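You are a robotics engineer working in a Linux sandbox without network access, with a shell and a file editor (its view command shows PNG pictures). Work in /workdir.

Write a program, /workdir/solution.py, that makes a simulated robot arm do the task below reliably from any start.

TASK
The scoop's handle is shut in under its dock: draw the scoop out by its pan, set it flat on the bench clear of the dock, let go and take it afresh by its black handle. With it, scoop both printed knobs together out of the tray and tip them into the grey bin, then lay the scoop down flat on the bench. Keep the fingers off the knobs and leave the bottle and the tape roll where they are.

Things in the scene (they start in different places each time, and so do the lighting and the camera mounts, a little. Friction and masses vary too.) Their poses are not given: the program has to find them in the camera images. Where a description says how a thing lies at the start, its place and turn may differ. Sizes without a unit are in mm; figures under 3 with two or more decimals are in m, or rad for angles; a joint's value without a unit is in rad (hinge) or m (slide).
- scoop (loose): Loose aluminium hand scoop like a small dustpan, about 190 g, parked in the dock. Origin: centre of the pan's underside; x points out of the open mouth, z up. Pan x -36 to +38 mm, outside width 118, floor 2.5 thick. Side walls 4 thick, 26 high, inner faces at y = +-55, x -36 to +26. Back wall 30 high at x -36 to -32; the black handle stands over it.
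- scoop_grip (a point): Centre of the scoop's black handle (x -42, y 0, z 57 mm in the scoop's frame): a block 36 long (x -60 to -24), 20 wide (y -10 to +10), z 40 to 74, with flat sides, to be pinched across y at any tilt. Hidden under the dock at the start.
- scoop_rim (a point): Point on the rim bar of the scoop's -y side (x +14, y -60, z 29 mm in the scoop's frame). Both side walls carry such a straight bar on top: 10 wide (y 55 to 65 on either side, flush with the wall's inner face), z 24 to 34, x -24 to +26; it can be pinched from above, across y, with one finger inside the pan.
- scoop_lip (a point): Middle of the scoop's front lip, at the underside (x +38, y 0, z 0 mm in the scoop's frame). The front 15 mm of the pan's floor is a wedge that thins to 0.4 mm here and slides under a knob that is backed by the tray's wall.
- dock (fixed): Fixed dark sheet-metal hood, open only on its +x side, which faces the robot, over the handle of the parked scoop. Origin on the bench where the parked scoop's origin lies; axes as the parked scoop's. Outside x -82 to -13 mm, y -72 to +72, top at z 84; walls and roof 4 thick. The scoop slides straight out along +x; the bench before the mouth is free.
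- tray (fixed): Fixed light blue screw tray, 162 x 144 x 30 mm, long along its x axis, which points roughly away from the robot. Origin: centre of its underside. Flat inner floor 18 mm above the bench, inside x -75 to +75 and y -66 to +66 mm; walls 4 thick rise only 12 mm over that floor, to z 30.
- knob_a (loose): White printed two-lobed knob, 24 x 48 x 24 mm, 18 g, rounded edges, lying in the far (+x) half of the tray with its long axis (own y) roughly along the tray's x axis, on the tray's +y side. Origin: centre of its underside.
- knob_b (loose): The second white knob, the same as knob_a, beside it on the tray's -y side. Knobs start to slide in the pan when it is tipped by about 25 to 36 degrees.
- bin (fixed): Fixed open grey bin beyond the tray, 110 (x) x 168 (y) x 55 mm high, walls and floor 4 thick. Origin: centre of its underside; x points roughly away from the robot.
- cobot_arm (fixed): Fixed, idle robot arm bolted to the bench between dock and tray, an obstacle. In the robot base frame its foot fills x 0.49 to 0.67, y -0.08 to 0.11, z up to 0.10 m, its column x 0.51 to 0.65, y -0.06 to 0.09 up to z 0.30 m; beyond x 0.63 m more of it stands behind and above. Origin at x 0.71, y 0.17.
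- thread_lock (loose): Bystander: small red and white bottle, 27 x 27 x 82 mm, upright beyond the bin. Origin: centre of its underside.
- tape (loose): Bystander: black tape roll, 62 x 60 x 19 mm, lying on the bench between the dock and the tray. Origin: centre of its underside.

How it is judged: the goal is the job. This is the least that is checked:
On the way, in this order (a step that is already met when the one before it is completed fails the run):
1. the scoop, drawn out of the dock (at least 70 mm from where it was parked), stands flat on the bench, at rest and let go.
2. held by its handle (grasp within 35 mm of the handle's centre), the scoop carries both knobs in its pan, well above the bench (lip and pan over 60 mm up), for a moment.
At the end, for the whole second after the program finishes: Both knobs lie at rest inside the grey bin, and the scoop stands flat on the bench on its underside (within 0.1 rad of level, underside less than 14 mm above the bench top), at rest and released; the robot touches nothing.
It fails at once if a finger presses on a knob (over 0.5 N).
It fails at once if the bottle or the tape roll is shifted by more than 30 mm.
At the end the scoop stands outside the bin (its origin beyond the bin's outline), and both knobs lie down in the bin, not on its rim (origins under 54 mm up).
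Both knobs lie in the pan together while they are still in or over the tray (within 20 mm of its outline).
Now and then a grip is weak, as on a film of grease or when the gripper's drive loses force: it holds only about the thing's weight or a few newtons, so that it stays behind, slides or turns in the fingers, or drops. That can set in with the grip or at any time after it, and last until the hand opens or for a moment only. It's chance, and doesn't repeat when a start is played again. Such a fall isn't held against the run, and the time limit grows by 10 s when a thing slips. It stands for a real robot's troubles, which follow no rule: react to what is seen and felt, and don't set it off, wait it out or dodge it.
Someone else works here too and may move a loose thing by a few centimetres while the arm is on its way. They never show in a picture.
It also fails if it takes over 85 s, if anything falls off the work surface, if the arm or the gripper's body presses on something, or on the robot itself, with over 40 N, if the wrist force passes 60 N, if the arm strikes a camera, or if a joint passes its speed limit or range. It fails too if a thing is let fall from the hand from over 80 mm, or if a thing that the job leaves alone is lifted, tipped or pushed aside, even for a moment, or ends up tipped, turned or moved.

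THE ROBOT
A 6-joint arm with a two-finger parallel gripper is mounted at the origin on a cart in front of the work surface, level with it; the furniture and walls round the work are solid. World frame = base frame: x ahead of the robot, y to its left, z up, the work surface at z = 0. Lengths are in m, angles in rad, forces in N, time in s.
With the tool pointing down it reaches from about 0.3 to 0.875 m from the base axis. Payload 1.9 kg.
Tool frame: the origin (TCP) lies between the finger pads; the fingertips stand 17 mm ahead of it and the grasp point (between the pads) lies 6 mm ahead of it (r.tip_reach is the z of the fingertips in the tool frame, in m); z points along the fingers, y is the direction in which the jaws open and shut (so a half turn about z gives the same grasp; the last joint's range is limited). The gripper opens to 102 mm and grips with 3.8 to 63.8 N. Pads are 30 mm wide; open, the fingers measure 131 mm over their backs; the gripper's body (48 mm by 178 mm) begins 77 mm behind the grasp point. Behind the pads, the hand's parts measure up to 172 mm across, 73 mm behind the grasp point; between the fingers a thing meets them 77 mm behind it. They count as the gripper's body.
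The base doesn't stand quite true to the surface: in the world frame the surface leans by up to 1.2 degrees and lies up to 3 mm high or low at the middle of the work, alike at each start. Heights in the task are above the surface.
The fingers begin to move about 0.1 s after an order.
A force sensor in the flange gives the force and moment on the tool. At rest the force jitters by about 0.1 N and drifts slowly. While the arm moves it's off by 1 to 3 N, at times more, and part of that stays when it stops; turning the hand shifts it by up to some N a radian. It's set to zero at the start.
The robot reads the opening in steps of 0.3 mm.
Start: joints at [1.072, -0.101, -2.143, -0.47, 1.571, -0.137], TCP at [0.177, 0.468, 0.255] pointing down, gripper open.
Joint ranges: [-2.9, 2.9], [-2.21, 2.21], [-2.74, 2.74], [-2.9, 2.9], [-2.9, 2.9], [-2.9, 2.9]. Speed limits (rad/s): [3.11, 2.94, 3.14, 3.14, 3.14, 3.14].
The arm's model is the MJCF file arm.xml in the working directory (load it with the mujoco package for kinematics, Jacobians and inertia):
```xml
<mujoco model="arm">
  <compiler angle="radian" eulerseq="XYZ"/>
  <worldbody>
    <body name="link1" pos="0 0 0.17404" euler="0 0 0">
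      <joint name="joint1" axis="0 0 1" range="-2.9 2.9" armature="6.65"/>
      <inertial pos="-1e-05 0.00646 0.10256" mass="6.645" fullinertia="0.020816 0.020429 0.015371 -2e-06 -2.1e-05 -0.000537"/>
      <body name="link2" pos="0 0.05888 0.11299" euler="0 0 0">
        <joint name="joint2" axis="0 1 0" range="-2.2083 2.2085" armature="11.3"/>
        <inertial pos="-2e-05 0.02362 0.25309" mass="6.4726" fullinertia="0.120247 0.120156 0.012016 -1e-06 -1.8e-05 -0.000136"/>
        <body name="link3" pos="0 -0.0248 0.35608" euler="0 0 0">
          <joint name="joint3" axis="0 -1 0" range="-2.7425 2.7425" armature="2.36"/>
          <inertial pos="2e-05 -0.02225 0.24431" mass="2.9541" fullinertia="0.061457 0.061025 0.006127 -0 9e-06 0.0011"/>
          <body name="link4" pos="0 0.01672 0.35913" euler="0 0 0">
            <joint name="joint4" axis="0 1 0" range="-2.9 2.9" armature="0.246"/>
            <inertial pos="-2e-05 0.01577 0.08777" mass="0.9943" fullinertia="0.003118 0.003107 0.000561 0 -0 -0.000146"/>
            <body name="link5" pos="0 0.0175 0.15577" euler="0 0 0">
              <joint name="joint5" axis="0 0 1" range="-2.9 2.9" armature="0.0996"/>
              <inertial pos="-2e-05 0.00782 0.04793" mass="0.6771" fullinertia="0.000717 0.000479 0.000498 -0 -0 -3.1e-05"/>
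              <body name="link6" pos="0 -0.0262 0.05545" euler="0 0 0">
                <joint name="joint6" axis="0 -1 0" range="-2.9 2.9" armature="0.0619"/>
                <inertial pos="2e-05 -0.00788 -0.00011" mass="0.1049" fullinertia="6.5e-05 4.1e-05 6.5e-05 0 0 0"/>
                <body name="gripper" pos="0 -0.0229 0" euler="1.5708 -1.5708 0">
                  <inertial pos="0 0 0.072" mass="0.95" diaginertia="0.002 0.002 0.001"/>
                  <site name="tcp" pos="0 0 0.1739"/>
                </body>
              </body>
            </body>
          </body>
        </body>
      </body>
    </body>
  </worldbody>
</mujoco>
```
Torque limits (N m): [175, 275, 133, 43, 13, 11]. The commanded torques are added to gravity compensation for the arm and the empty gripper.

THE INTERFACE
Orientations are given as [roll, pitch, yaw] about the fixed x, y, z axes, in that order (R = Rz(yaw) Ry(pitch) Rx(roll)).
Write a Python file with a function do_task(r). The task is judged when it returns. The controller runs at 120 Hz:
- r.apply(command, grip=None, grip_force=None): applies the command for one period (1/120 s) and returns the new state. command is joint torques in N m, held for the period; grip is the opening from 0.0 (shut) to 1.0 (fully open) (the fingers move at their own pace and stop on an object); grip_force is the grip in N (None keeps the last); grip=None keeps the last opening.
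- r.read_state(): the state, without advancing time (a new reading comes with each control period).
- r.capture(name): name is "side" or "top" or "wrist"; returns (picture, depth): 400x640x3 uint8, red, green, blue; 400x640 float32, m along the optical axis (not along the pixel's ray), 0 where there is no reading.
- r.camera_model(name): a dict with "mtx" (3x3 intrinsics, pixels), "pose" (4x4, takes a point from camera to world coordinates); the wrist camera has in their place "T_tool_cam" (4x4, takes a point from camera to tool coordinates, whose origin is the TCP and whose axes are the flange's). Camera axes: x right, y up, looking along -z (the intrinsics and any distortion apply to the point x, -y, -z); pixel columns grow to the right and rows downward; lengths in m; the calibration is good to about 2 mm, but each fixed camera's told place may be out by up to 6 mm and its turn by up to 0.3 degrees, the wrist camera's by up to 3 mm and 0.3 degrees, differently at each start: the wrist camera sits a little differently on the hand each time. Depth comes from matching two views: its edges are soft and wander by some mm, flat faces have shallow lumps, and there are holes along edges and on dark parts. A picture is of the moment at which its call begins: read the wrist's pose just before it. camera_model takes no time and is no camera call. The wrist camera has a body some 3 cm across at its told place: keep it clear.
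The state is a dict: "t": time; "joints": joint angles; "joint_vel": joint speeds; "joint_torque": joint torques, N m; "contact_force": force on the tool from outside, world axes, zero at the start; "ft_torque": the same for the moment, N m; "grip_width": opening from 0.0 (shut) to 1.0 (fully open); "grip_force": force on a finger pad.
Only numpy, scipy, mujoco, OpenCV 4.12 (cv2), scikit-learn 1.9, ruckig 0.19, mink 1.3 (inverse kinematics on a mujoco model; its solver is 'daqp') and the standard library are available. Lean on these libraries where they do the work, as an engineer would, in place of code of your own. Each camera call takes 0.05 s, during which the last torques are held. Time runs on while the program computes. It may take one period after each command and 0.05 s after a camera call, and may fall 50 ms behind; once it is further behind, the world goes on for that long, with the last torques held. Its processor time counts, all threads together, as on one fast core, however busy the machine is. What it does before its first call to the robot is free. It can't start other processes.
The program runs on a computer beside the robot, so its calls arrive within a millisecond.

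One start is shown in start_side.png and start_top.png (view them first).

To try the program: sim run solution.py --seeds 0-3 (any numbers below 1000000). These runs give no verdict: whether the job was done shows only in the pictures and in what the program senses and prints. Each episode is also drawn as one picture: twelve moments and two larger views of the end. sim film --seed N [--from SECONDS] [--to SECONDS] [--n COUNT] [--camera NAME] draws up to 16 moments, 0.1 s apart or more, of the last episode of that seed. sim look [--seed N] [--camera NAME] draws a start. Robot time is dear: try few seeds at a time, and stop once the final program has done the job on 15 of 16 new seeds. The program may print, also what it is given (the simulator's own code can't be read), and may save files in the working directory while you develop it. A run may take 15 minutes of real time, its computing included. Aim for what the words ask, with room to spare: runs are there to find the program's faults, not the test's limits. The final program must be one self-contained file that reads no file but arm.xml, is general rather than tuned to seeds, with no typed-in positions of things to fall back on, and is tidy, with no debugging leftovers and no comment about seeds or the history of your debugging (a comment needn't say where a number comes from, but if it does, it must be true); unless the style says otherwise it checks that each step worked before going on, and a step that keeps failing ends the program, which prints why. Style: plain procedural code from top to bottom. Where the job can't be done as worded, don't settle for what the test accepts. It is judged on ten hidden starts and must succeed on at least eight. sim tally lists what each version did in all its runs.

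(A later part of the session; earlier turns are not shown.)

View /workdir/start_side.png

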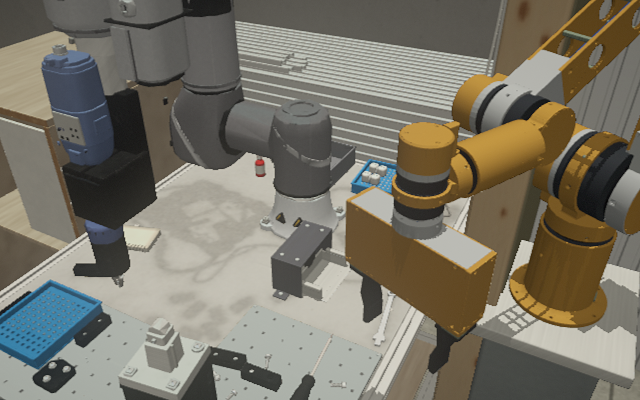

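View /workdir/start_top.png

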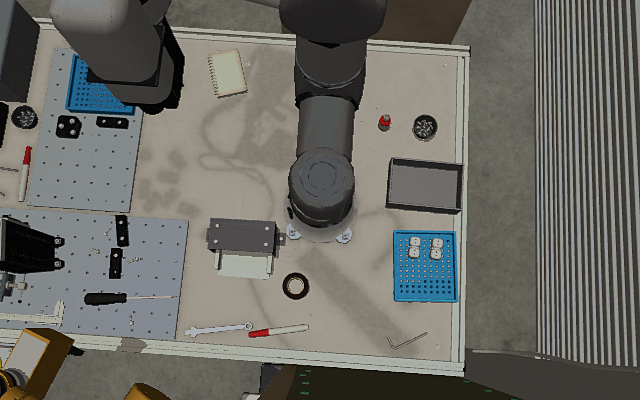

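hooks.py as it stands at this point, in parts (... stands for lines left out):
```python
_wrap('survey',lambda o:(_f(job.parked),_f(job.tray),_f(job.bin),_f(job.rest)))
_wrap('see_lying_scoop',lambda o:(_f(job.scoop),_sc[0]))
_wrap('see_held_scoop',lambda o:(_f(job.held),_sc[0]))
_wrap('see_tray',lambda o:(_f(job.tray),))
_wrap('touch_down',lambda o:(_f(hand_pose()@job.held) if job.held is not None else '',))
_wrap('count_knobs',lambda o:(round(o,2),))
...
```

```bash
cd /workdir; cat > pl.py <<'E'
import pickle,glob,sys,numpy as np,cv2
from plot import plot
d=pickle.load(open(sorted(glob.glob('data/run_*'))[int(sys.argv[1])],'rb'));L=d['L']
if len(sys.argv)>2: L=L[(L[:,0]>float(sys.argv[2]))&(L[:,0]<float(sys.argv[3]))]
plot(L[:,0],[('qd',L[:,21:27]),('err',(L[:,1:7]-L[:,7:13])*1e3),('F',L[:,13:16]),('M',L[:,16:19]),('w',L[:,19]),('gf',L[:,20])],H=170)
I=[]
for v in d['V']:
    im=cv2.resize(v['im'][...,::-1],None,fx=.6,fy=.6,interpolation=3);cv2.putText(im,'%.1f'%v['t'],(5,15),0,.5,(0,255,255));I.append(im)
while len(I)%4: I.append(I[0]*0)
cv2.imwrite('b.png',np.vstack([np.hstack(I[i:i+4]) for i in range(0,len(I),4)]))
E
python3 pl.py -1
```

View /workdir/a.png

View /workdir/b.png

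View /workdir/pics/film_19_0.png

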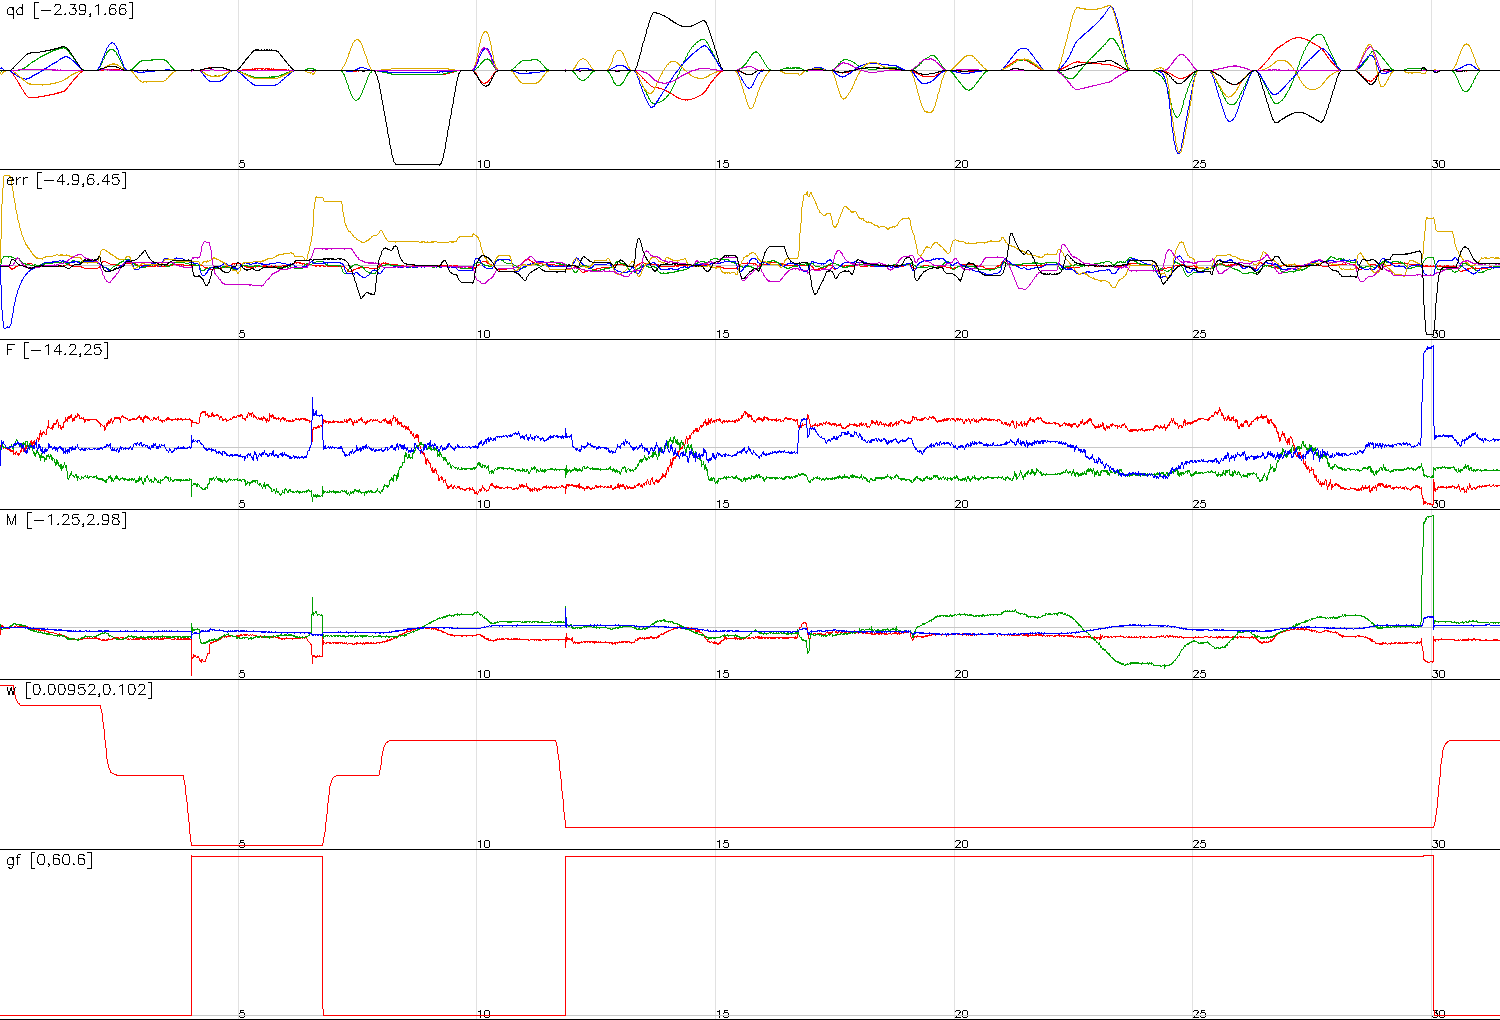

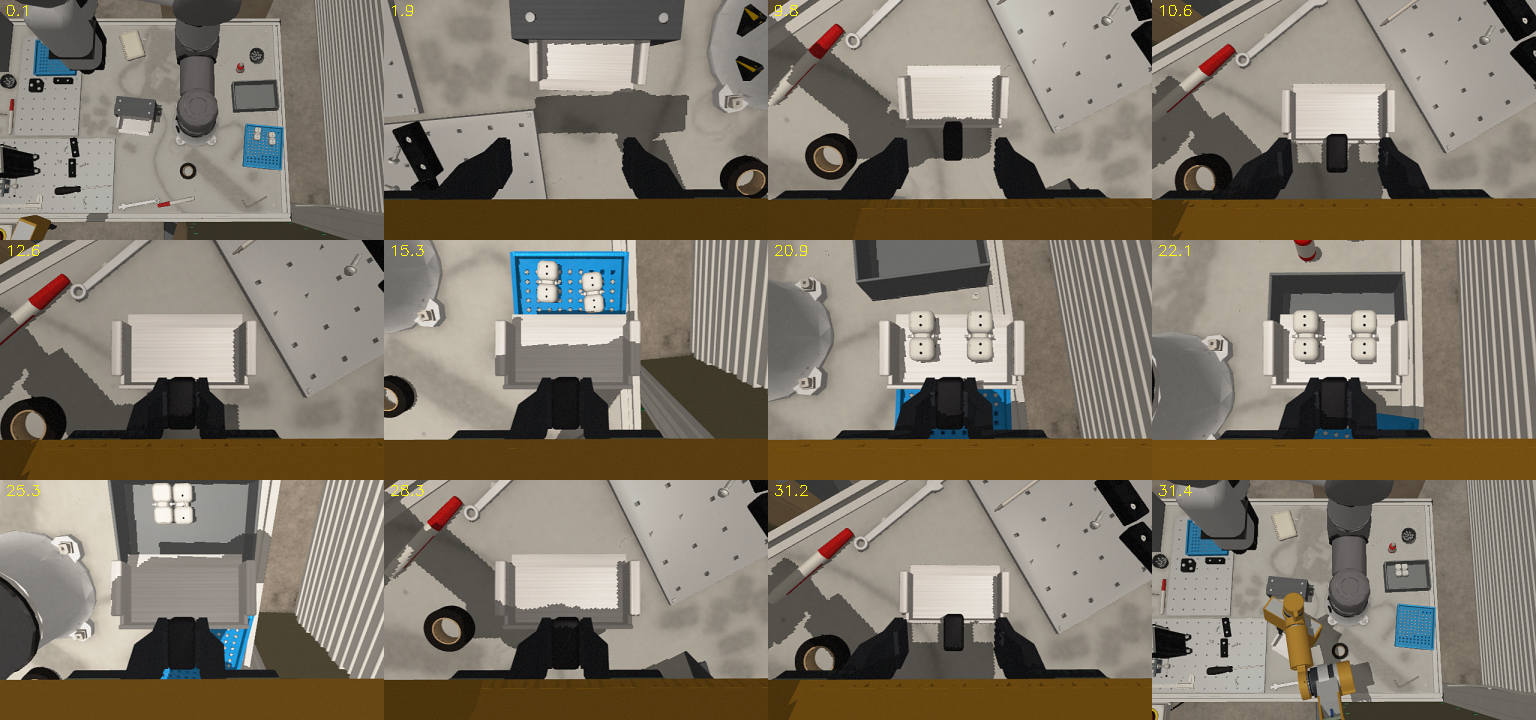

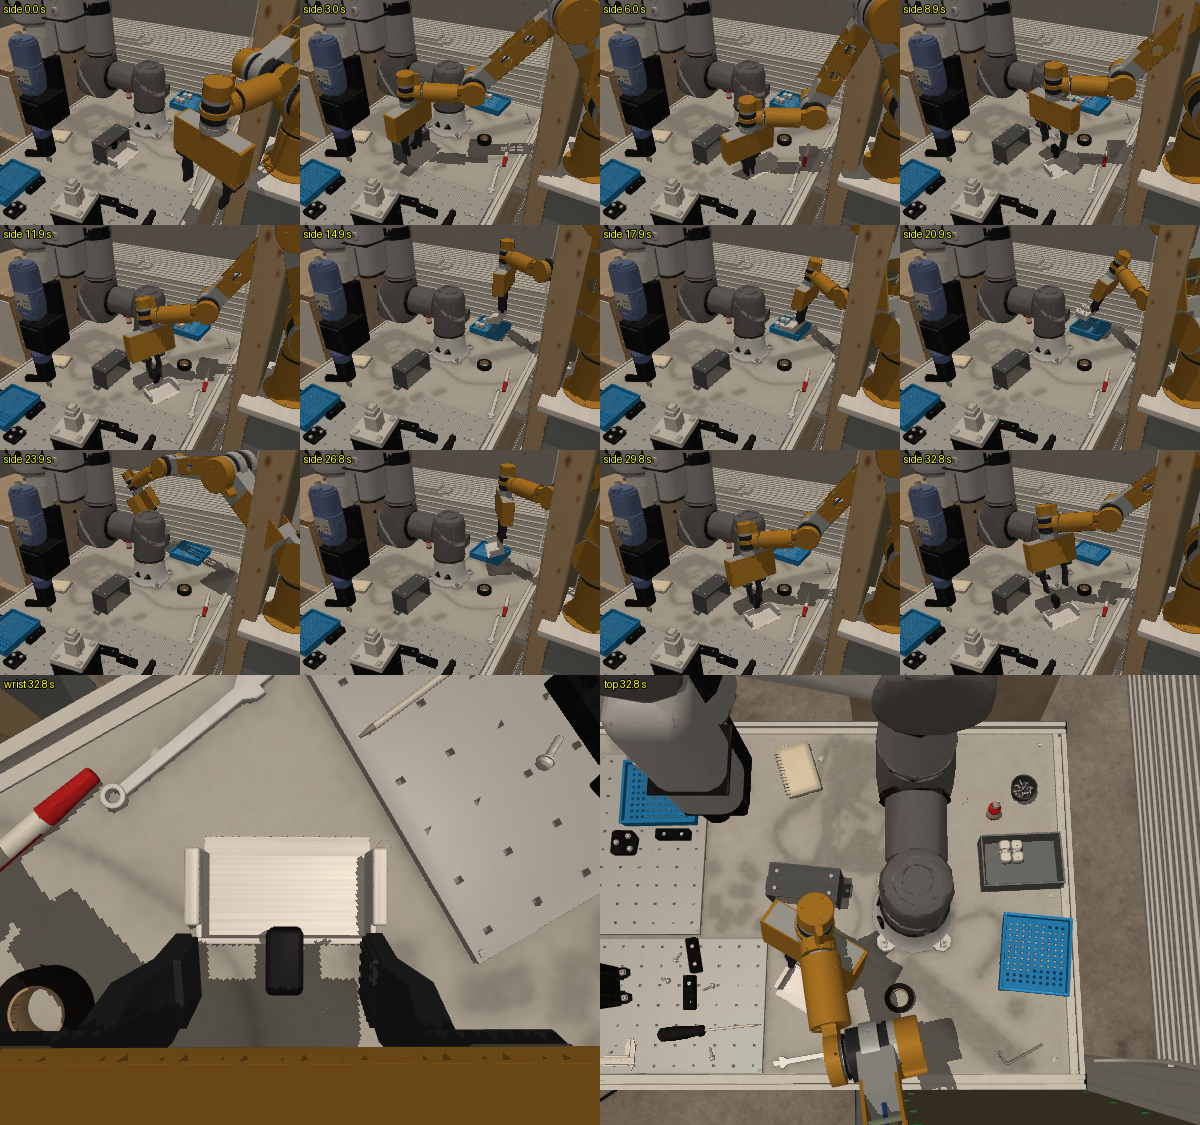

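```bash
cd /workdir; cat > ed.py <<'E'
s=open('solution.py').read()
def rep(a,b):
    global s
    assert s.count(a)==1,(s.count(a),a); s=s.replace(a,b)
rep('MODEL.jnt_range[:]','MODEL.opt.gravity[:] = 0         # the robot compensates gravity itself\nMODEL.jnt_range[:]')
rep('KNOB_AREA = 0.024 * 0.048\n','KNOB_VOLUME = 0.024 * 0.048 * 0.024\n')
rep('COBOT_FRONT, COBOT_SIDES = 0.49, (-0.08, 0.11)\n','COBOT_FRONT, COBOT_SIDES = 0.49, (-0.08, 0.11)\nCOLUMN_CENTRE, COLUMN_RADIUS = (0.58, 0.015), 0.075\nHAND_CORNERS = np.array([(x, y, z) for x in (-0.024, 0.024) for y in (-0.089, 0, 0.089) for z in (0.07, 0.17)]\n                        + [(0.09, 0.0, 0.15)])\n')
rep('''def hand_pose(q=None):''','''def clear_of_column(hand):
    return norm(apply(hand, HAND_CORNERS)[:, :2] - COLUMN_CENTRE, axis=1).min() > COLUMN_RADIUS + 0.008


def hand_pose(q=None):''')
rep('''        raise Setback(f"the fingers shut to {jaw_width() * 1000:.0f} mm, not on the {name}")
    arm.gripped = thickness


def release(width):
    arm.gripped = job.held = None
''','''        raise Setback(f"the fingers shut to {jaw_width() * 1000:.0f} mm, not on the {name}")
    arm.gripped, job.held = thickness, inv(hand_pose()) @ job.scoop


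def grip_lost():
    return arm.gripped is not None and jaw_width() < arm.gripped - 0.005


def release(width):
    arm.gripped = job.held = None
''')
rep('''    guard is the change of force that stops the move. press''','''    guard is the change of force that stops the move, widened for the sensor's drift as the hand
    turns. press''')
rep(''' keeps that
    load on the surface underneath by trimming the height.''',''' keeps that load on the surface underneath by trimming the
    height.''')
a=s.index('    stopped = lost = False');b=s.index('def go(')
s=s[:a]+'''    stopped, result = False, ruckig.Result.Working
    while result == ruckig.Result.Working:
        result = clock.update(now, then)
        then.pass_to_input(now)
        if press:
            excess = arm.force[2] - press[0][2] - press[1]
            trim = np.clip(trim + 0.0012 * excess * DT, -0.006, 0.006)
        knot = path(then.new_position[0])
        hand = raised(pose(*knot), trim) @ to_hand
        servo(solve_ik(hand, arm.q))
        if job.held is not None and not grip_lost():
            job.scoop = hand @ job.held
        limit = guard + 8.0 * norm(knot[3:] - knots[0, 3:])
        if not stopped and (grip_lost() or norm(arm.force - start_force) > limit):
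            stopped = True
            now.control_interface = ruckig.ControlInterface.Velocity
            now.max_acceleration, now.max_jerk = [2.0 / speed], [100.0 / speed]
    if grip_lost():
        raise Setback("the scoop slipped out of the fingers")
    if stopped:
        arm.q, arm.speed = arm.state["joints"].copy(), np.zeros(6)
    return not stopped


'''+s[b:]
rep('speed=0.018, ramp=0.1','speed=0.01, ramp=0.1')
rep('''apply(inv(job.bench) @ model["pose"], points)''','''apply(inv(job.bench_from_above) @ model["pose"], points)''')
rep('''    """Measure how the scoop sits in the hand; gives the angle it has turned by since the last look."""''','''    """Measure how the scoop sits in the hand."""''')
rep('''    before, job.held = job.held, inv(hand) @ found
    return abs(unpose(job.held)[4] - unpose(before)[4])
''','''    job.scoop, job.held = found, inv(hand) @ found
''')
a=s.index('def knob_points');b=s.index('def free_spot')
s=s[:a]+'''def knob_points(points, colours, floor, x_range, half_y):
    """Points on the knobs that lie on a floor, in that floor's frame."""
    local = apply(inv(floor), points[~is_blue(colours)])
    x, y, z = local.T
    return local[(x > x_range[0]) & (x < x_range[1]) & (abs(y) < half_y) & (z > 0.015) & (z < 0.052)]


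def count_knobs(local):
    """How many knobs' worth of volume lies under the points."""
    cell, heights = 0.003, np.zeros((60, 60))
    cells, on_grid = rasterise(local[:, :2], (-0.09, -0.09), cell, heights.shape)
    np.maximum.at(heights, cells, local[on_grid, 2])
    return heights.sum() * cell ** 2 / KNOB_VOLUME


def knobs_in_pan(points, colours):
    return round(count_knobs(knob_points(points, colours, job.scoop @ pose(z=0.0025), (-0.027, 0.055), 0.052)))


'''+s[b:]
a=s.index('# ---------------------------------------------------------------- the steps')
s=s[:a]+'''# ---------------------------------------------------------------- the scoop

def survey():
    """Find the bench top, the dock, the tray and the bin with the overhead camera."""
    points, colours = look("top")
    middle = (abs(points[:, 1]) < 0.3) & (points[:, 0] < 0.8)
    points = apply(level_bench(points[middle], 0.02), points)
    job.bench_from_above = job.bench
    z = points[:, 2]
    job.dock = find_rectangle(points[abs(z - DOCK_TOP) < 0.012], DOCK_SIZE, "dock")
    job.tray = find_rectangle(points[is_blue(colours) & (z > 0.008) & (z < 0.04)], TRAY_SIZE, "tray")
    hold()
    rim = points[(z > 0.032) & (z < 0.07)]
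    rim = rim[inside(job.tray @ pose(x=0.2), rim, 0.125, 0.15) & (rim[:, 1] < COBOT_SIDES[0])]
    job.bin = fit_rim(rim, find_rectangle(rim, np.add(BIN_SIZE, 0.008), "bin"), *BIN_RIM)
    job.tray_from_above, job.bin_from_above = job.tray, job.bin
    job.parked = job.scoop = job.dock @ pose(x=DOCK_ROOF_X, yaw=np.pi)
    job.rest = free_spot(points)


def inspect_dock():
    """Look at the parked scoop from close by, and correct what the overhead camera gave."""
    go(job.dock @ pose(-0.13, 0.025, 0.13))
    points, colours = look("wrist")
    see_lying_scoop(apply(level_bench(points, 0.009), points), colours)
    shift = (job.scoop - job.parked)[:2, 3]
    if norm(shift) < 0.02:
        job.dock, job.parked, job.rest = (pose(*shift) @ T for T in (job.dock, job.parked, job.rest))


def rim_grasp(scoop):
    return scoop @ pose(*RIM_GRASP, yaw=np.pi) @ pose(z=GRASP_REACH)


def handle_grasp(scoop):
    """The hand's pose on the handle; it leans back by LEAN as far as a tipped scoop allows."""
    pitch = unpose(scoop)[4]
    lean = pitch - np.clip(pitch - LEAN, -0.35, 0.5)
    return scoop @ pose(*HANDLE_GRASP, pitch=-lean) @ pose(z=GRASP_REACH)


def drawn_out():
    """Whether the scoop is clear of the dock, with a heading at which its handle can be taken."""
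    x, y, _, _, _, yaw = unpose(job.scoop)
    drawn = (inv(job.parked) @ job.scoop)[:2, 3]
    return (drawn[0] > 0.075 or norm(drawn) > 0.15) and yaw - np.arctan2(y, x) < 2.5


def stands_flat():
    return tilt(job.scoop) < 0.05 and job.scoop[2, 3] < 0.008


def view_scoop():
    """Look down on the lying scoop, with the hand turned as it would take the handle."""
    arm.jaw = HANDLE_JAW
    x, y, _, _, _, yaw = unpose(job.scoop)
    view = pose(x, y, 0.16, yaw=np.clip(yaw, -1.0, REST_YAW)) @ pose(x=-0.03)
    while not clear_of_column(view):
        view[:2, 3] += 0.05 * (view[:2, 3] - COLUMN_CENTRE)
    travel(view)
    see_lying_scoop(*look("wrist"))


def close_in(grasp_of, back, height):
    """Hover near a grasp until the scoop is seen to be where it was thought to be, then go down."""
    for _ in range(TRIES):
        grasp = grasp_of(job.scoop)
        if not clear_of_column(grasp):
            raise Setback("the scoop lies too near the idle arm")
        go(raised(grasp @ pose(x=-back), height))
        see_lying_scoop(*look("wrist"))
        if norm((grasp_of(job.scoop) - grasp)[:3, 3]) < 0.008:
            grasp = grasp_of(job.scoop)
            return go(raised(grasp, height - 0.02), grasp, speed=0.06, ramp=0.15, guard=8.0)
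    raise Setback("the scoop does not stay in one place")


def draw_out():
    """Pinch the rim, draw the scoop out of the dock to its resting spot and let it go."""
    if not drawn_out():
        arm.jaw = RIM_JAW
        rise(0.13)
        close_in(rim_grasp, 0.035, 0.055)
        grip(RIM_WIDTH, "rim")
        start = raised(job.scoop, 0.0015)
        straight = max(0.045 - (inv(job.parked) @ start)[0, 3], 0.005)
        go(start @ pose(x=straight), frame=job.held, speed=0.07, ramp=0.2, guard=15.0)
        go(raised(job.rest, start[2, 3]), frame=job.held, speed=0.12, spin=0.8, guard=15.0)
        touch_down(0.0025)
        release(RIM_JAW)
    rise(0.115)
    view_scoop()
    if not (drawn_out() and stands_flat()):
        raise Setback("the scoop does not stand flat and clear of the dock")


def take_handle():
    """Take the lying scoop by its handle and lift it."""
    if not drawn_out():
        draw_out()
    arm.jaw = HANDLE_JAW
    close_in(handle_grasp, 0.0, 0.05)
    grip(HANDLE_WIDTH, "handle")
    go(raised(hand_pose(arm.q), 0.03), speed=0.12, ramp=0.2)
    check_grip()


def check_grip():
    """Make sure that the scoop has not turned or slid in the fingers; gives the view."""
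    before, view = job.held, look("wrist")
    see_held_scoop(*view)
    slip = inv(before @ pose(*HANDLE_GRASP)) @ job.held @ pose(*HANDLE_GRASP)
    if tilt(slip) > 0.1 or norm(slip[:3, 3]) > 0.009:
        raise Setback("the scoop shifted in the fingers")
    return view


def lip_frame():
    return job.held @ pose(x=LIP_X)


def carry_over(spot):
    """Bring the scoop over a spot, with the hand upright, and see how it hangs."""
    rise(CARRY_HEIGHT + 0.03 * (job.scoop[0, 3] > COBOT_FRONT))
    x, y, _, _, _, yaw = unpose(spot @ pose(x=-0.025))
    travel(pose(x, y, CARRY_HEIGHT, yaw=yaw))
    see_held_scoop(*look("wrist"))


def set_down(spot, most_lean):
    """Lower the lip to a spot, level the pan about it as far as the hand may lean, and let go."""
    carry_over(spot)
    lip, hanging = spot @ pose(x=LIP_X), max(unpose(job.scoop)[4], 0.0)
    rest = max(unpose(job.held)[4] - most_lean, 0.0)
    gently = dict(frame=lip_frame(), spin=0.8, ramp=0.2, guard=8.0)
    go(lip @ pose(z=0.03, pitch=hanging), **gently, speed=0.15)
    if move(lip @ pose(z=0.007, pitch=hanging), lip @ pose(z=0.005, pitch=rest), **gently, speed=0.05):
        touch_down(0.012)
    job.scoop = spot
    release(HANDLE_JAW)
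    rise(0.13)


# ---------------------------------------------------------------- the knobs

def see_tray():
    """Hover over the tray and refine its pose and the bin's; gives the view."""
    rise(CARRY_HEIGHT + 0.03 * (job.scoop[0, 3] > COBOT_FRONT))
    travel(job.tray @ pose(x=-0.055, z=0.17))
    points, colours = check_grip()
    blue = points[is_blue(colours) & inside(job.tray, points, 0.1, 0.095)]
    floor = np.median(blue[inside(job.tray, blue, 0.06, 0.05), 2])
    tray = fit_rim(blue[blue[:, 2] > floor + 0.009], job.tray, *TRAY_RIM)
    job.tray = raised(tray, floor - TRAY_FLOOR - tray[2, 3])
    job.bin = pose(*(job.tray - job.tray_from_above)[:3, 3]) @ job.bin_from_above
    return points, colours


def scoop_up(knobs, all_seen):
    """Set the lip on the tray's floor before the knobs and slide it under them to the far wall."""
    lip, floor = lip_frame(), job.tray @ pose(z=TRAY_FLOOR)
    start = np.clip(np.percentile(knobs[:, 0], 1) - 0.011, -0.05, 0.008) if all_seen else -0.05
    side = np.clip(np.percentile(knobs[:, 1], (1, 99)).mean(), -0.003, 0.003) if len(knobs) else 0.0

    def lip_at(x, z):
        """The lip's pose, with the pan just steep enough to clear the tray's near wall."""
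        over_wall = np.arctan2(TRAY_TOP - TRAY_FLOOR + 0.004, min(x + TRAY_INSIDE[0], LIP_X - HEEL_X))
        return floor @ pose(x, side, z, pitch=np.interp(x, (0.008, 0.04), (over_wall, 0.1)))

    go(lip_at(start, 0.035), frame=lip, speed=0.2, guard=10.0)
    go(lip_at(start, 0.005), frame=lip, speed=0.05, ramp=0.15, guard=6.0)
    in_air = touch_down(0.012)
    height = (inv(floor) @ hand_pose(arm.q) @ lip)[2, 3]
    move(*(lip_at(x, height) for x in np.linspace(start, TRAY_INSIDE[0] - 0.001, 8)[1:]),
         frame=lip, speed=0.045, spin=0.5, ramp=0.2, guard=14.0, press=(in_air, 3.0))
    end = (inv(floor) @ hand_pose(arm.q) @ lip)[0, 3] - 0.003
    go(floor @ pose(end, side, height + 0.014, pitch=-0.12), frame=lip, speed=0.05, spin=0.5, ramp=0.25)
    go(floor @ pose(end - 0.01, side, 0.08, pitch=-0.14), frame=lip, speed=0.15)


def load_pan(wanted):
    """Scoop until the knobs that are not yet in the bin lie in the pan together."""
    for _ in range(3):
        view = see_tray()
        missing = wanted - knobs_in_pan(*view)
        if missing <= 0:
            return go(job.tray @ pose(0.055, 0, 0.1, pitch=-0.14), frame=lip_frame(), speed=0.12, spin=0.8)
        knobs = knob_points(*view, job.tray @ pose(z=TRAY_FLOOR), (-TRAY_INSIDE[0], TRAY_INSIDE[0]), TRAY_INSIDE[1])
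        scoop_up(knobs, count_knobs(knobs) > missing - 0.12)
        if knobs_in_pan(*check_grip()) >= wanted:
            return
    raise Setback("the knobs do not come into the pan")


def tip_into_bin():
    """Carry the knobs over the bin and tip the pan with its lip down inside."""
    go(job.bin @ pose(0.005, 0, 0.1, pitch=-0.14), frame=lip_frame(), speed=0.25)
    job.tipped = True
    see_held_scoop(*look("wrist"))
    lip = lip_frame()
    steepest = min(0.85, unpose(job.held)[4] + 0.6)
    go(job.bin @ pose(-0.010, 0, 0.055, pitch=0.42), job.bin @ pose(-0.014, 0, 0.036, pitch=steepest),
       frame=lip, speed=0.09, spin=0.8, guard=10.0)
    hold(0.4)
    go(job.bin @ pose(-0.018, 0, 0.08, pitch=steepest), frame=lip, speed=0.12, spin=1.0, guard=10.0)


def knobs_in_bin():
    """Look into the bin past the scoop's lip and count the knobs."""
    rise(0.18)
    travel(job.bin @ pose(x=-0.095, z=0.2))
    points, colours = look("wrist")
    see_held_scoop(points, colours)
    beyond_pan = scoop_distance(apply(inv(job.scoop), points[::2])) > 0.008
    points, colours = points[::2][beyond_pan], colours[::2][beyond_pan]
    rim = fit_rim(points[abs(points[:, 2] - BIN_TOP) < 0.005], job.bin, *BIN_RIM)
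    knobs = knob_points(points, colours, raised(rim, 0.004), (-0.047, 0.047), 0.076)
    return min(round(count_knobs(knobs)), 2)


def move_knobs():
    """Get both knobs from the tray into the bin."""
    if job.held is None:
        take_handle()
    if job.tipped:
        job.delivered, job.tipped = knobs_in_bin(), False
    if job.delivered < 2:
        if abs(unpose(job.held)[4] - LEAN) > 0.15:
            raise Setback("the scoop sits in the hand at an angle that is no good for scooping")
        load_pan(2 - job.delivered)
        job.tipped = True
        tip_into_bin()
        job.delivered, job.tipped = knobs_in_bin(), False
    if job.delivered < 2:
        raise Setback(f"only {job.delivered} of the knobs lie in the bin")


def put_away():
    """Lay the scoop down flat on the open bench before the dock."""
    if job.held is None:
        if stands_flat() and not clear_of_column(handle_grasp(job.scoop)):
            return
        take_handle()
    if job.scoop[1, 3] < COBOT_SIDES[0]:
        job.rest = free_spot(look("top")[0])
    set_down(job.rest, 0.55)
    see_lying_scoop(*look("wrist"))
    if not stands_flat():
        raise Setback("the scoop does not stand flat on the bench")


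# ---------------------------------------------------------------- the job

def recover():
    """Come to rest with an empty hand, and see where the scoop lies."""
    if arm.gripped == HANDLE_WIDTH and not grip_lost():
        if job.scoop[1, 3] < COBOT_SIDES[0]:
            set_down(job.tray @ pose(x=-0.034, z=TRAY_FLOOR), 0.2)
        else:
            set_down(job.rest, 0.55)
    else:
        release(min(jaw_width() + 0.03, HANDLE_JAW))
        rise(0.14)
    view_scoop()


def persist(step, mend=recover):
    """Do a step, mending and trying again after each setback."""
    for attempt in range(TRIES + 1):
        try:
            if attempt and mend:
                mend()
            return step()
        except Setback as setback:
            print(f"{step.__name__}: {setback}")
            reason = setback
    raise GiveUp(f"{step.__name__} keeps failing: {reason}")


def do_task(r):
    arm.robot, arm.state = r, r.read_state()
    arm.q = arm.state["joints"].copy()
    try:
        persist(survey, mend=None)
        persist(inspect_dock, mend=None)
        persist(draw_out)
        persist(move_knobs)
        persist(put_away)
        print("Done: both knobs are in the bin and the scoop stands on the bench.")
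    except GiveUp as reason:
        print(f"Stopped: {reason}")
    hold(0.2)
'''
rep('''arm = SimpleNamespace()          # the robot and the state of its controller
job = SimpleNamespace()          # what is known of the scene
''','''# The robot and the state of its controller
arm = SimpleNamespace(speed=np.zeros(6), accel=np.zeros(6), integral=np.zeros(6), force=np.zeros(3),
                      jaw=JAW_SPAN, gripped=None)
# What is known of the scene; held is the scoop's pose in the hand
job = SimpleNamespace(bench=np.eye(4), bench_from_above=np.eye(4), held=None, tipped=False, delivered=0)
''')
rep('DOCK_SIZE, DOCK_TOP = (0.069, 0.144), 0.084','RIM_WIDTH, HANDLE_WIDTH = 0.010, 0.020\nDOCK_SIZE, DOCK_TOP, DOCK_ROOF_X = (0.069, 0.144), 0.084, -0.0475')
rep('BIN_SIZE, BIN_TOP = (0.110, 0.168), 0.055','BIN_SIZE, BIN_TOP = (0.110, 0.168), 0.055\nTRAY_RIM, BIN_RIM = (0.078, 0.069), (0.053, 0.082)      # half sizes, to the middle of the walls')
rep('HANDLE_GRASP = (-0.039, 0.0, 0.060)\n','HANDLE_GRASP = (-0.039, 0.0, 0.060)\nRIM_JAW, HANDLE_JAW = 0.05, 0.07\n')
rep('''    job.tipped = True
    see_held''','''    see_held''')
rep('speed=0.35, spin=1.9','speed=0.35, spin=2.0')
open('solution.py','w').write(s)
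E
python3 ed.py; sed -i "s/^_wrap('see_tray',lambda o:(_f(job.tray),))/_wrap('see_tray',lambda o:(_f(job.tray),_f(job.bin)))/; s/'lay_down'\]/'set_down','recover']/" hooks.py; bash dev.sh 1-4
```

```text
seed 1: stopped at 95.01 s: out of time (95.01 s, 0.43 s of it while the program computed)
  peaks (forces smoothed over 0.04 s; joint_speed as a share of its limit): {'wrist_N': 4.76, 'joint_speed': 0.76}
  printed:
      0.2 (0.17) survey [551.8 224.3   0.    0.    0.  190.7] [ 428.2 -220.4    0.     0.     0.     5. ] [ 606.6 -225.7    0.     0.     0.    -1.7] [414. 226.   0.   0.   0. 150.]
      2.0 (0.04) see_lying_scoop [544.2 217.8   0.1   0.1   0.4 188.7] 0.5
      3.1 (0.04) see_lying_scoop [544.2 217.9   0.3   0.1   0.3 188.6] 0.52
      7.8 (0.45) touch_down [406.9 219.5  -0.   -0.1   0.1 150. ]
     11.3 (0.10) see_lying_scoop [414.4 211.1   0.1  -0.    0.1 149.7] 0.99
     11.3 (9.29) draw_out
     12.1 (0.09) see_lying_scoop [414.4 211.5  -0.1  -0.1   0.  149.6] 0.97
     14.5 (0.09) see_held_scoop [ 22.4   2.8 -74.2  -0.1  15.2  -0.2] 0.97
     14.5 (3.20) take_handle
     17.1 (0.03) see_held_scoop [ 22.4   2.7 -74.1  -0.1  15.   -0.3] 0.92
     17.1 (2.60) see_tray [ 428.7 -223.2   -0.1    0.     0.     5.1] [ 607.1 -228.5   -0.1    0.     0.    -1.7]
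     17.1 (0.00) count_knobs 0.06
     17.1 (0.00) count_knobs 2.06
     19.4 (0.77) touch_down [ 394.7 -228.6   26.1   -0.1   12.1    5.1]
     23.0 (5.94) scoop_up
     23.3 (0.08) see_held_scoop [ 22.3   2.7 -74.   -0.1  15.   -0.4] 0.88
     23.3 (0.00) count_knobs 2.04
     24.5 (0.08) see_held_scoop [ 22.3   2.7 -74.1  -0.1  15.   -0.4] 0.88
     27.5 (4.19) tip_into_bin
     28.5 (0.08) see_held_scoop [ 22.3   2.9 -74.1  -0.   15.1  -0.1] 0.89
     28.6 (0.00) count_knobs 0.72
    move_knobs: only 1 of the knobs lie in the bin
     29.7 (0.08) see_held_scoop [ 22.8   3.1 -74.2   0.1  15.    0. ] 0.95
     32.0 (0.80) touch_down [ 395.8 -226.2   20.2   -0.     3.4    5.1]
     33.0 (4.45) set_down
     33.7 (0.04) see_lying_scoop [ 396.  -226.1   18.2   -0.2   -0.     5.1] 0.99
     34.5 (0.04) see_lying_scoop [ 395.5 -226.1   17.9   -0.     0.1    4.9] 0.97
     36.8 (0.03) see_held_scoop [ 23.3   2.6 -74.1  -0.2  14.8  -0.2] 0.97
     36.8 (3.08) take_handle
     38.1 (0.03) see_held_scoop [ 23.3   2.6 -74.2  -0.2  14.9  -0.1] 0.97
     38.1 (1.28) see_tray [ 428.7 -223.3   -0.2    0.     0.     5.2] [ 607.1 -228.6   -0.2    0.     0.    -1.7]
     38.1 (0.00) count_knobs 0.01
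     38.1 (0.00) count_knobs 0.0
     40.5 (0.67) touch_down [ 347.3 -231.2   39.2   -0.1   32.6    5.2]
     45.3 (7.21) scoop_up
     45.5 (0.03) see_held_scoop [ 23.    2.5 -74.2  -0.3  15.   -0.3] 0.94
     45.5 (0.00) count_knobs 0.03
     46.4 (0.03) see_held_scoop [ 23.2   2.5 -74.1  -0.3  15.   -0.5] 0.94
     46.4 (0.88) see_tray [ 428.5 -223.1   -0.2    0.     0.     5.1] [ 606.9 -228.4   -0.2    0.     0.    -1.7]
     46.4 (0.00) count_knobs 0.03
     46.4 (0.00) count_knobs 0.0
     48.7 (0.67) touch_down [ 347.1 -231.    39.2   -0.1   32.6    5.1]
     53.6 (7.21) scoop_up
     53.8 (0.03) see_held_scoop [ 23.4   2.7 -74.2  -0.2  14.7  -0.3] 0.97
     53.8 (0.00) count_knobs 0.01
     54.6 (0.03) see_held_scoop [ 23.3   2.5 -74.1  -0.2  14.9  -0.3] 0.97
     54.6 (0.88) see_tray [ 428.8 -223.1   -0.2    0.     0.     5. ] [ 607.2 -228.4   -0.2    0.     0.    -1.7]
     54.6 (0.00) count_knobs 0.01
     54.6 (0.00) count_knobs 0.01
     57.0 (0.66) touch_down [ 347.6 -233.7   39.2   -0.1   32.6    5. ]
     61.9 (7.21) scoop_up
     62.0 (0.03) see_held_scoop [ 23.1   2.6 -74.1  -0.3  14.9  -0.2] 0.94
     62.0 (0.00) count_knobs 0.03
    move_knobs: the knobs do not come into the pan
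     62.9 (0.03) see_held_scoop [ 23.4   2.5 -74.1  -0.3  15.1  -0.4] 0.95
     65.2 (0.83) touch_down [ 395.9 -226.2   19.9   -0.     3.4    5. ]
     66.2 (4.19) set_down
     67.0 (0.04) see_lying_scoop [ 396.7 -225.8   18.1   -0.     0.     5.2] 0.99
     67.7 (0.04) see_lying_scoop [ 396.5 -226.1   17.8    0.1    0.     5.4] 0.97
     70.0 (0.03) see_held_scoop [ 22.8   2.7 -74.1  -0.2  15.   -0.1] 0.97
     70.0 (3.08) take_handle
     71.3 (0.03) see_held_scoop [ 22.4   2.5 -74.2  -0.3  15.   -0.4] 0.97
     71.3 (1.28) see_tray [ 428.6 -223.1   -0.2    0.     0.     5.2] [ 607.  -228.4   -0.2    0.     0.    -1.7]
     71.3 (0.00) count_knobs 0.03
     71.3 (0.00) count_knobs 0.0
     73.7 (0.67) touch_down [ 347.2 -231.    39.1   -0.1   32.6    5.2]
     78.5 (7.22) scoop_up
     78.7 (0.03) see_held_scoop [ 25.2   2.9 -77.3   0.   14.1  -0.2] 0.91
     78.7 (0.00) count_knobs 0.0
     79.6 (0.03) see_held_scoop [ 22.3   2.9 -76.5  -0.   14.1  -0. ] 0.92
     79.6 (0.88) see_tray [ 428.6 -223.3   -0.2    0.     0.     5.2] [ 607.  -228.6   -0.2    0.     0.    -1.7]
     79.6 (0.00) count_knobs 0.04
     79.6 (0.00) count_knobs 0.01
     82.0 (0.66) touch_down [ 347.5 -234.1   39.3   -0.1   32.6    5.1]
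     86.8 (7.20) scoop_up
     87.0 (0.03) see_held_scoop [ 22.1   2.9 -76.5  -0.1  14.3  -0.1] 0.94
     87.0 (0.00) count_knobs 0.04
     87.8 (0.03) see_held_scoop [ 22.4   2.8 -76.4  -0.   14.   -0.1] 0.97
     87.9 (0.87) see_tray [ 428.5 -223.2   -0.2    0.     0.     5.2] [ 607.  -228.5   -0.2    0.     0.    -1.7]
     87.9 (0.00) count_knobs 0.06
     87.9 (0.00) count_knobs 0.01
     90.2 (0.66) touch_down [ 347.5 -234.1   39.3   -0.1   32.6    5.1]
    max|q| [1.07, 0.73, 2.66, 1.71, 1.89, 2.46] maxgap 0.07
seed 2: ran (36.85 s, 0.2 s of it while the program computed)
  peaks (forces smoothed over 0.04 s; joint_speed as a share of its limit): {'wrist_N': 7.1, 'joint_speed': 0.78}
  printed:
      0.2 (0.17) survey [551.4 221.9   0.    0.    0.  172.5] [ 476.9 -197.9    0.     0.     0.    -4.9] [ 677.  -177.2    0.     0.     0.    -5.7] [414. 222.   0.   0.   0. 150.]
      1.9 (0.04) see_lying_scoop [541.8 221.7  -3.    1.5   0.3 172.2] 0.56
      2.8 (0.04) see_lying_scoop [544.7 221.2  -2.9   1.7   0.2 172.1] 0.46
      7.5 (0.41) touch_down [404.9 221.7  -2.9  -0.    0.1 150. ]
     10.9 (0.04) see_lying_scoop [408.1 219.8  -3.    1.2   0.6 149.8] 0.99
     10.9 (8.95) draw_out
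     11.7 (0.04) see_lying_scoop [408.  219.3  -3.4   1.    0.3 150.5] 0.95
     14.1 (0.08) see_held_scoop [ 22.4   0.1 -74.3  -0.1  15.3  -0.2] 0.97
     14.1 (3.15) take_handle
     16.7 (0.03) see_held_scoop [ 16.2   0.1 -79.2  -0.1  20.3  -0. ] 0.95
     16.7 (2.64) see_tray [ 468.8 -196.6    6.9    0.     0.    -4.9] [ 668.8 -175.9    6.9    0.     0.    -5.7]
     16.7 (0.00) count_knobs 0.0
     16.7 (0.00) count_knobs 2.43
     18.9 (0.73) touch_down [ 425.2 -193.    34.3   -0.1   13.2   -4.9]
     22.7 (6.02) scoop_up
     22.9 (0.03) see_held_scoop [ 15.4  -0.  -78.8  -0.3  20.2  -0.4] 0.92
     22.9 (0.00) count_knobs 2.0
     24.2 (0.03) see_held_scoop [ 15.1   0.1 -78.8  -0.1  20.4  -0.4] 0.9
     27.1 (4.23) tip_into_bin
     28.1 (0.03) see_held_scoop [ 15.3   0.  -78.8  -0.1  20.4  -0.4] 0.97
     28.2 (0.00) count_knobs 1.79
     31.3 (0.08) see_held_scoop [ 15.9   0.  -79.   -0.3  20.2  -0.5] 0.94
     34.0 (1.01) touch_down [414.4 222.1  -2.6  -0.    0.  150. ]
     35.1 (6.88) set_down
     35.4 (0.04) see_lying_scoop [415.1 221.4  -3.7   1.1   0.5 148.9] 0.92
    Done: both knobs are in the bin and the scoop stands on the bench.
    max|q| [1.07, 0.8, 2.6, 1.99, 1.88, 2.51] maxgap 0.11
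seed 3: stopped at 85.00 s: out of time (85.0 s, 0.38 s of it while the program computed)
  peaks (forces smoothed over 0.04 s; joint_speed as a share of its limit): {'wrist_N': 5.11, 'joint_speed': 0.85}
  printed:
      0.2 (0.17) survey [616.3 240.5   0.    0.    0.  190. ] [ 480.5 -230.9    0.     0.     0.     0.6] [ 670.8 -216.9    0.     0.     0.    -3.8] [414. 222.   0.   0.   0. 150.]
      2.1 (0.04) see_lying_scoop [609.5 244.5   0.2  -0.   -0.  190.2] 0.58
      3.2 (0.04) see_lying_scoop [603.6 243.5   0.2  -0.    0.  189.5] 0.52
      8.2 (0.42) touch_down [407.6 226.    0.   -0.1   0.1 150. ]
     11.7 (0.09) see_lying_scoop [411.  222.7   0.2   0.4  -0.2 150.4] 0.99
     11.7 (9.56) draw_out
     12.5 (0.09) see_lying_scoop [414.  221.3   0.2   0.1  -0.3 149.8] 0.95
     14.9 (0.09) see_held_scoop [ 21.6   0.6 -74.    0.1  15.2  -0.3] 0.94
     14.9 (3.19) take_handle
     17.5 (0.03) see_held_scoop [ 21.5   0.6 -74.    0.1  15.5   0. ] 0.97
     17.5 (2.65) see_tray [ 477.5 -222.3    0.5    0.     0.     0.8] [ 667.9 -208.3    0.5    0.     0.    -3.8]
     17.5 (0.00) count_knobs 0.03
     17.5 (0.00) count_knobs 1.97
     19.8 (0.78) touch_down [ 441.8 -221.4   26.6   -0.    12.1    0.8]
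     23.5 (5.98) scoop_up
     23.7 (0.03) see_held_scoop [ 21.7   0.7 -74.    0.   15.1  -0.2] 0.91
     23.7 (0.00) count_knobs 2.01
     25.0 (0.09) see_held_scoop [ 21.8   0.6 -74.2  -0.   15.4  -0.1] 0.9
     28.0 (4.28) tip_into_bin
     28.9 (0.03) see_held_scoop [ 21.7   0.6 -74.2   0.   15.4  -0.1] 0.97
     29.0 (0.00) count_knobs 1.34
    move_knobs: only 1 of the knobs lie in the bin
     30.2 (0.03) see_held_scoop [ 21.4   0.7 -74.1   0.2  15.5   0.2] 0.97
     32.5 (0.81) touch_down [ 444.4 -222.9   21.1   -0.     3.9    0.8]
     33.5 (4.43) set_down
     34.2 (0.04) see_lying_scoop [ 449.6 -222.3   18.8    0.    -0.4    0.5] 0.92
     35.0 (0.04) see_lying_scoop [ 445.6 -222.6   18.8   -0.    -0.2    0.2] 0.97
     37.3 (0.03) see_held_scoop [ 22.5   0.6 -74.    0.   14.8  -0.3] 0.97
     37.3 (3.08) take_handle
     38.5 (0.03) see_held_scoop [ 22.5   0.6 -74.1   0.1  15.   -0.1] 0.97
     38.5 (1.27) see_tray [ 477.5 -222.4    0.4    0.     0.     1.1] [ 667.8 -208.4    0.4    0.     0.    -3.8]
     38.5 (0.00) count_knobs 0.0
     38.5 (0.00) count_knobs 0.0
     41.0 (0.73) touch_down [ 395.7 -224.3   39.1   -0.1   32.6    1.1]
     45.8 (7.28) scoop_up
     46.0 (0.03) see_held_scoop [ 22.5   0.6 -74.1   0.   15.   -0.2] 0.97
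     46.0 (0.00) count_knobs 0.03
     47.3 (0.03) see_held_scoop [ 22.7   0.4 -74.2  -0.1  15.   -0.3] 0.97
     47.3 (1.33) see_tray [ 477.5 -222.4    0.4    0.     0.     0.9] [ 667.9 -208.3    0.4    0.     0.    -3.8]
     47.3 (0.00) count_knobs 0.02
     47.3 (0.00) count_knobs 0.0
     49.8 (0.75) touch_down [ 395.8 -224.    38.9   -0.1   32.6    0.8]
     54.6 (7.29) scoop_up
     54.8 (0.03) see_held_scoop [ 22.7   0.6 -74.2  -0.   15.   -0.2] 0.97
     54.8 (0.00) count_knobs 0.03
     56.1 (0.03) see_held_scoop [ 22.6   0.5 -74.   -0.1  15.1  -0.2] 0.97
     56.1 (1.32) see_tray [ 477.4 -222.2    0.4    0.     0.     1. ] [ 667.8 -208.2    0.4    0.     0.    -3.8]
     56.1 (0.00) count_knobs 0.03
     56.1 (0.00) count_knobs 0.0
     58.6 (0.73) touch_down [ 395.7 -224.    39.1   -0.1   32.6    0.9]
     63.4 (7.27) scoop_up
     63.6 (0.03) see_held_scoop [ 22.4   0.5 -74.1   0.1  15.   -0.1] 0.96
     63.6 (0.00) count_knobs 0.01
    move_knobs: the knobs do not come into the pan
     64.9 (0.03) see_held_scoop [ 22.4   0.5 -74.   -0.   14.9  -0.4] 0.96
     67.2 (0.78) touch_down [ 444.2 -223.    20.9   -0.     3.3    0.9]
     68.2 (4.57) set_down
     68.9 (0.04) see_lying_scoop [ 445.6 -222.7   18.7    0.    -0.2    1.5] 0.99
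     69.7 (0.04) see_lying_scoop [ 445.1 -222.9   18.6    0.1   -0.1    0.7] 0.97
     72.0 (0.03) see_held_scoop [ 22.2   0.7 -74.   -0.   15.1  -0.1] 0.97
     72.0 (3.07) take_handle
     73.3 (0.03) see_held_scoop [ 22.5   0.6 -74.    0.   14.9   0.1] 0.97
     73.3 (1.28) see_tray [ 477.6 -222.5    0.4    0.     0.     1. ] [ 667.9 -208.5    0.4    0.     0.    -3.8]
     73.3 (0.00) count_knobs 0.02
     73.3 (0.00) count_knobs 0.0
     75.7 (0.75) touch_down [ 395.9 -224.3   38.9   -0.1   32.6    1. ]
     80.6 (7.29) scoop_up
     80.8 (0.03) see_held_scoop [ 22.3   0.6 -74.   -0.2  15.   -0.3] 0.97
     80.8 (0.00) count_knobs 0.01
     82.1 (0.03) see_held_scoop [ 22.3   0.7 -73.9   0.   15.    0.2] 0.97
     82.1 (1.33) see_tray [ 477.4 -222.2    0.4    0.     0.     0.8] [ 667.8 -208.2    0.4    0.     0.    -3.8]
     82.1 (0.00) count_knobs 0.02
     82.1 (0.00) count_knobs 0.0
     84.5 (0.72) touch_down [ 395.7 -223.6   39.1   -0.1   32.6    0.8]
    max|q| [1.07, 0.89, 2.59, 1.73, 1.85, 2.45] maxgap 0.12
seed 4: stopped at 85.00 s: out of time (85.0 s, 0.23 s of it while the program computed)
  peaks (forces smoothed over 0.04 s; joint_speed as a share of its limit): {'wrist_N': 4.94, 'joint_speed': 0.84}
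  printed:
      0.2 (0.17) survey [577.2 220.6   0.    0.    0.  179.2] [ 430.6 -199.1    0.     0.     0.    -4.4] [ 602.1 -196.3    0.     0.     0.    -4.4] [414. 222.   0.   0.   0. 150.]
      2.0 (0.04) see_lying_scoop [583.5 217.7   0.1  -0.   -0.  178.8] 0.56
      3.1 (0.04) see_lying_scoop [571.5 217.9   0.1  -0.1   0.6 179.1] 0.47
      3.7 (0.04) see_lying_scoop [577.5 217.8   0.1   0.1   0.  178.4] 0.51
      8.5 (0.44) touch_down [420.8 219.2  -0.1  -0.1   0.1 150. ]
     11.9 (0.04) see_lying_scoop [423.9 216.7   0.   -0.   -0.2 150. ] 0.98
     11.9 (9.91) draw_out
     12.8 (0.09) see_lying_scoop [423.6 216.5   0.4  -0.   -0.3 149.6] 0.97
     15.1 (0.08) see_held_scoop [ 22.6   0.6 -74.4  -0.1  15.3  -0.2] 0.97
     15.1 (3.17) take_handle
     17.7 (0.03) see_held_scoop [ 22.6   0.6 -74.4   0.   15.3   0. ] 0.97
     17.7 (2.63) see_tray [ 435.4 -198.9   -0.1    0.     0.    -4.7] [ 606.8 -196.1   -0.1    0.     0.    -4.4]
     17.7 (0.00) count_knobs 0.02
     17.7 (0.00) count_knobs 1.96
     20.1 (0.79) touch_down [ 407.2 -195.6   25.9   -0.    12.1   -4.7]
     23.6 (5.83) scoop_up
     23.8 (0.03) see_held_scoop [ 22.4   0.5 -74.3  -0.2  15.4   0. ] 0.92
     23.8 (0.00) count_knobs 2.02
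     24.9 (0.03) see_held_scoop [ 22.6   0.6 -74.4  -0.1  15.3  -0.2] 0.89
     27.9 (4.11) tip_into_bin
     28.9 (0.03) see_held_scoop [ 22.5   0.7 -74.3  -0.   15.4  -0. ] 0.97
     28.9 (0.00) count_knobs 0.92
    move_knobs: only 1 of the knobs lie in the bin
     30.0 (0.03) see_held_scoop [ 22.6   1.  -74.4   0.1  15.4   0.2] 0.97
     32.3 (0.79) touch_down [ 402.2 -196.1   20.5   -0.     3.8   -4.7]
     33.3 (4.37) set_down
     34.0 (0.04) see_lying_scoop [ 402.6 -196.3   18.2   -0.    -0.1   -4.8] 1.0
     34.8 (0.04) see_lying_scoop [ 403.3 -196.4   18.4   -0.    -0.2   -4.7] 0.97
     37.1 (0.03) see_held_scoop [ 22.3   0.7 -74.   -0.   15.    0.2] 0.94
     37.1 (3.08) take_handle
     38.4 (0.03) see_held_scoop [ 22.6   0.6 -74.   -0.1  15.2  -0.1] 0.97
     38.4 (1.27) see_tray [ 435.5 -198.8   -0.1    0.     0.    -5. ] [ 606.9 -195.9   -0.1    0.     0.    -4.4]
     38.4 (0.00) count_knobs 0.05
     38.4 (0.00) count_knobs 0.0
     40.8 (0.76) touch_down [ 354.1 -192.    38.3   -0.    32.6   -5. ]
     45.7 (7.30) scoop_up
     45.9 (0.08) see_held_scoop [ 22.2   0.7 -74.1  -0.1  15.2  -0.1] 0.91
     45.9 (0.00) count_knobs 0.03
     46.8 (0.03) see_held_scoop [ 22.2   0.6 -74.   -0.2  15.2  -0.2] 0.92
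     46.8 (0.88) see_tray [ 435.4 -198.8   -0.1    0.     0.    -4.8] [ 606.9 -196.    -0.1    0.     0.    -4.4]
     46.8 (0.00) count_knobs 0.07
     46.8 (0.00) count_knobs 0.0
     49.2 (0.75) touch_down [ 354.1 -192.5   38.4   -0.1   32.6   -4.8]
     54.1 (7.29) scoop_up
     54.3 (0.03) see_held_scoop [ 22.2   0.7 -74.   -0.1  15.2  -0.4] 0.94
     54.3 (0.00) count_knobs 0.0
     55.1 (0.03) see_held_scoop [ 22.3   0.6 -73.9   0.   15.    0.1] 0.92
     55.2 (0.88) see_tray [ 435.5 -198.9   -0.2    0.     0.    -4.7] [ 606.9 -196.    -0.2    0.     0.    -4.4]
     55.2 (0.00) count_knobs 0.03
     55.2 (0.00) count_knobs 0.0
     57.6 (0.73) touch_down [ 354.1 -192.5   38.6   -0.1   32.6   -4.7]
     62.4 (7.27) scoop_up
     62.6 (0.03) see_held_scoop [ 22.5   0.7 -73.9  -0.1  14.9  -0.3] 0.96
     62.6 (0.00) count_knobs 0.04
    move_knobs: the knobs do not come into the pan
     63.5 (0.03) see_held_scoop [ 22.4   0.7 -74.   -0.1  15.2  -0.3] 0.96
     65.7 (0.77) touch_down [ 402.2 -196.1   20.4   -0.     3.6   -4.7]
     66.8 (4.13) set_down
     67.5 (0.04) see_lying_scoop [ 402.6 -196.4   18.1    0.    -0.    -4.5] 0.97
     68.2 (0.04) see_lying_scoop [ 403.4 -196.4   18.3    0.1   -0.1   -4.7] 0.97
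     70.5 (0.03) see_held_scoop [ 22.2   0.5 -73.9  -0.2  15.    0. ] 0.96
     70.5 (3.07) take_handle
     71.8 (0.03) see_held_scoop [ 22.1   0.5 -74.   -0.1  15.2  -0.1] 0.96
     71.8 (1.27) see_tray [ 435.4 -199.    -0.2    0.     0.    -4.6] [ 606.9 -196.1   -0.2    0.     0.    -4.4]
     71.8 (0.00) count_knobs 0.03
     71.8 (0.00) count_knobs 0.0
     74.3 (0.76) touch_down [ 354.  -192.7   38.2   -0.1   32.6   -4.7]
     79.1 (7.30) scoop_up
     79.3 (0.03) see_held_scoop [ 22.    0.6 -74.   -0.1  15.1   0. ] 0.94
     79.3 (0.00) count_knobs 0.03
     80.2 (0.03) see_held_scoop [ 22.4   0.7 -74.    0.   14.9   0.3] 0.96
     80.2 (0.88) see_tray [ 435.5 -198.9   -0.2    0.     0.    -4.8] [ 607.  -196.    -0.2    0.     0.    -4.4]
     80.2 (0.00) count_knobs 0.08
     80.2 (0.00) count_knobs 0.0
     82.6 (0.74) touch_down [ 354.2 -192.3   38.4   -0.    32.6   -4.8]
    max|q| [1.07, 0.7, 2.71, 1.9, 1.82, 2.46] maxgap 0.09
seed 1 drawn, picture: /workdir/pics/film_23_1.png
seed 2 drawn, picture: /workdir/pics/film_23_2.png
seed 3 drawn, picture: /workdir/pics/film_23_3.png
seed 4 drawn, picture: /workdir/pics/film_23_4.png
4 run
```

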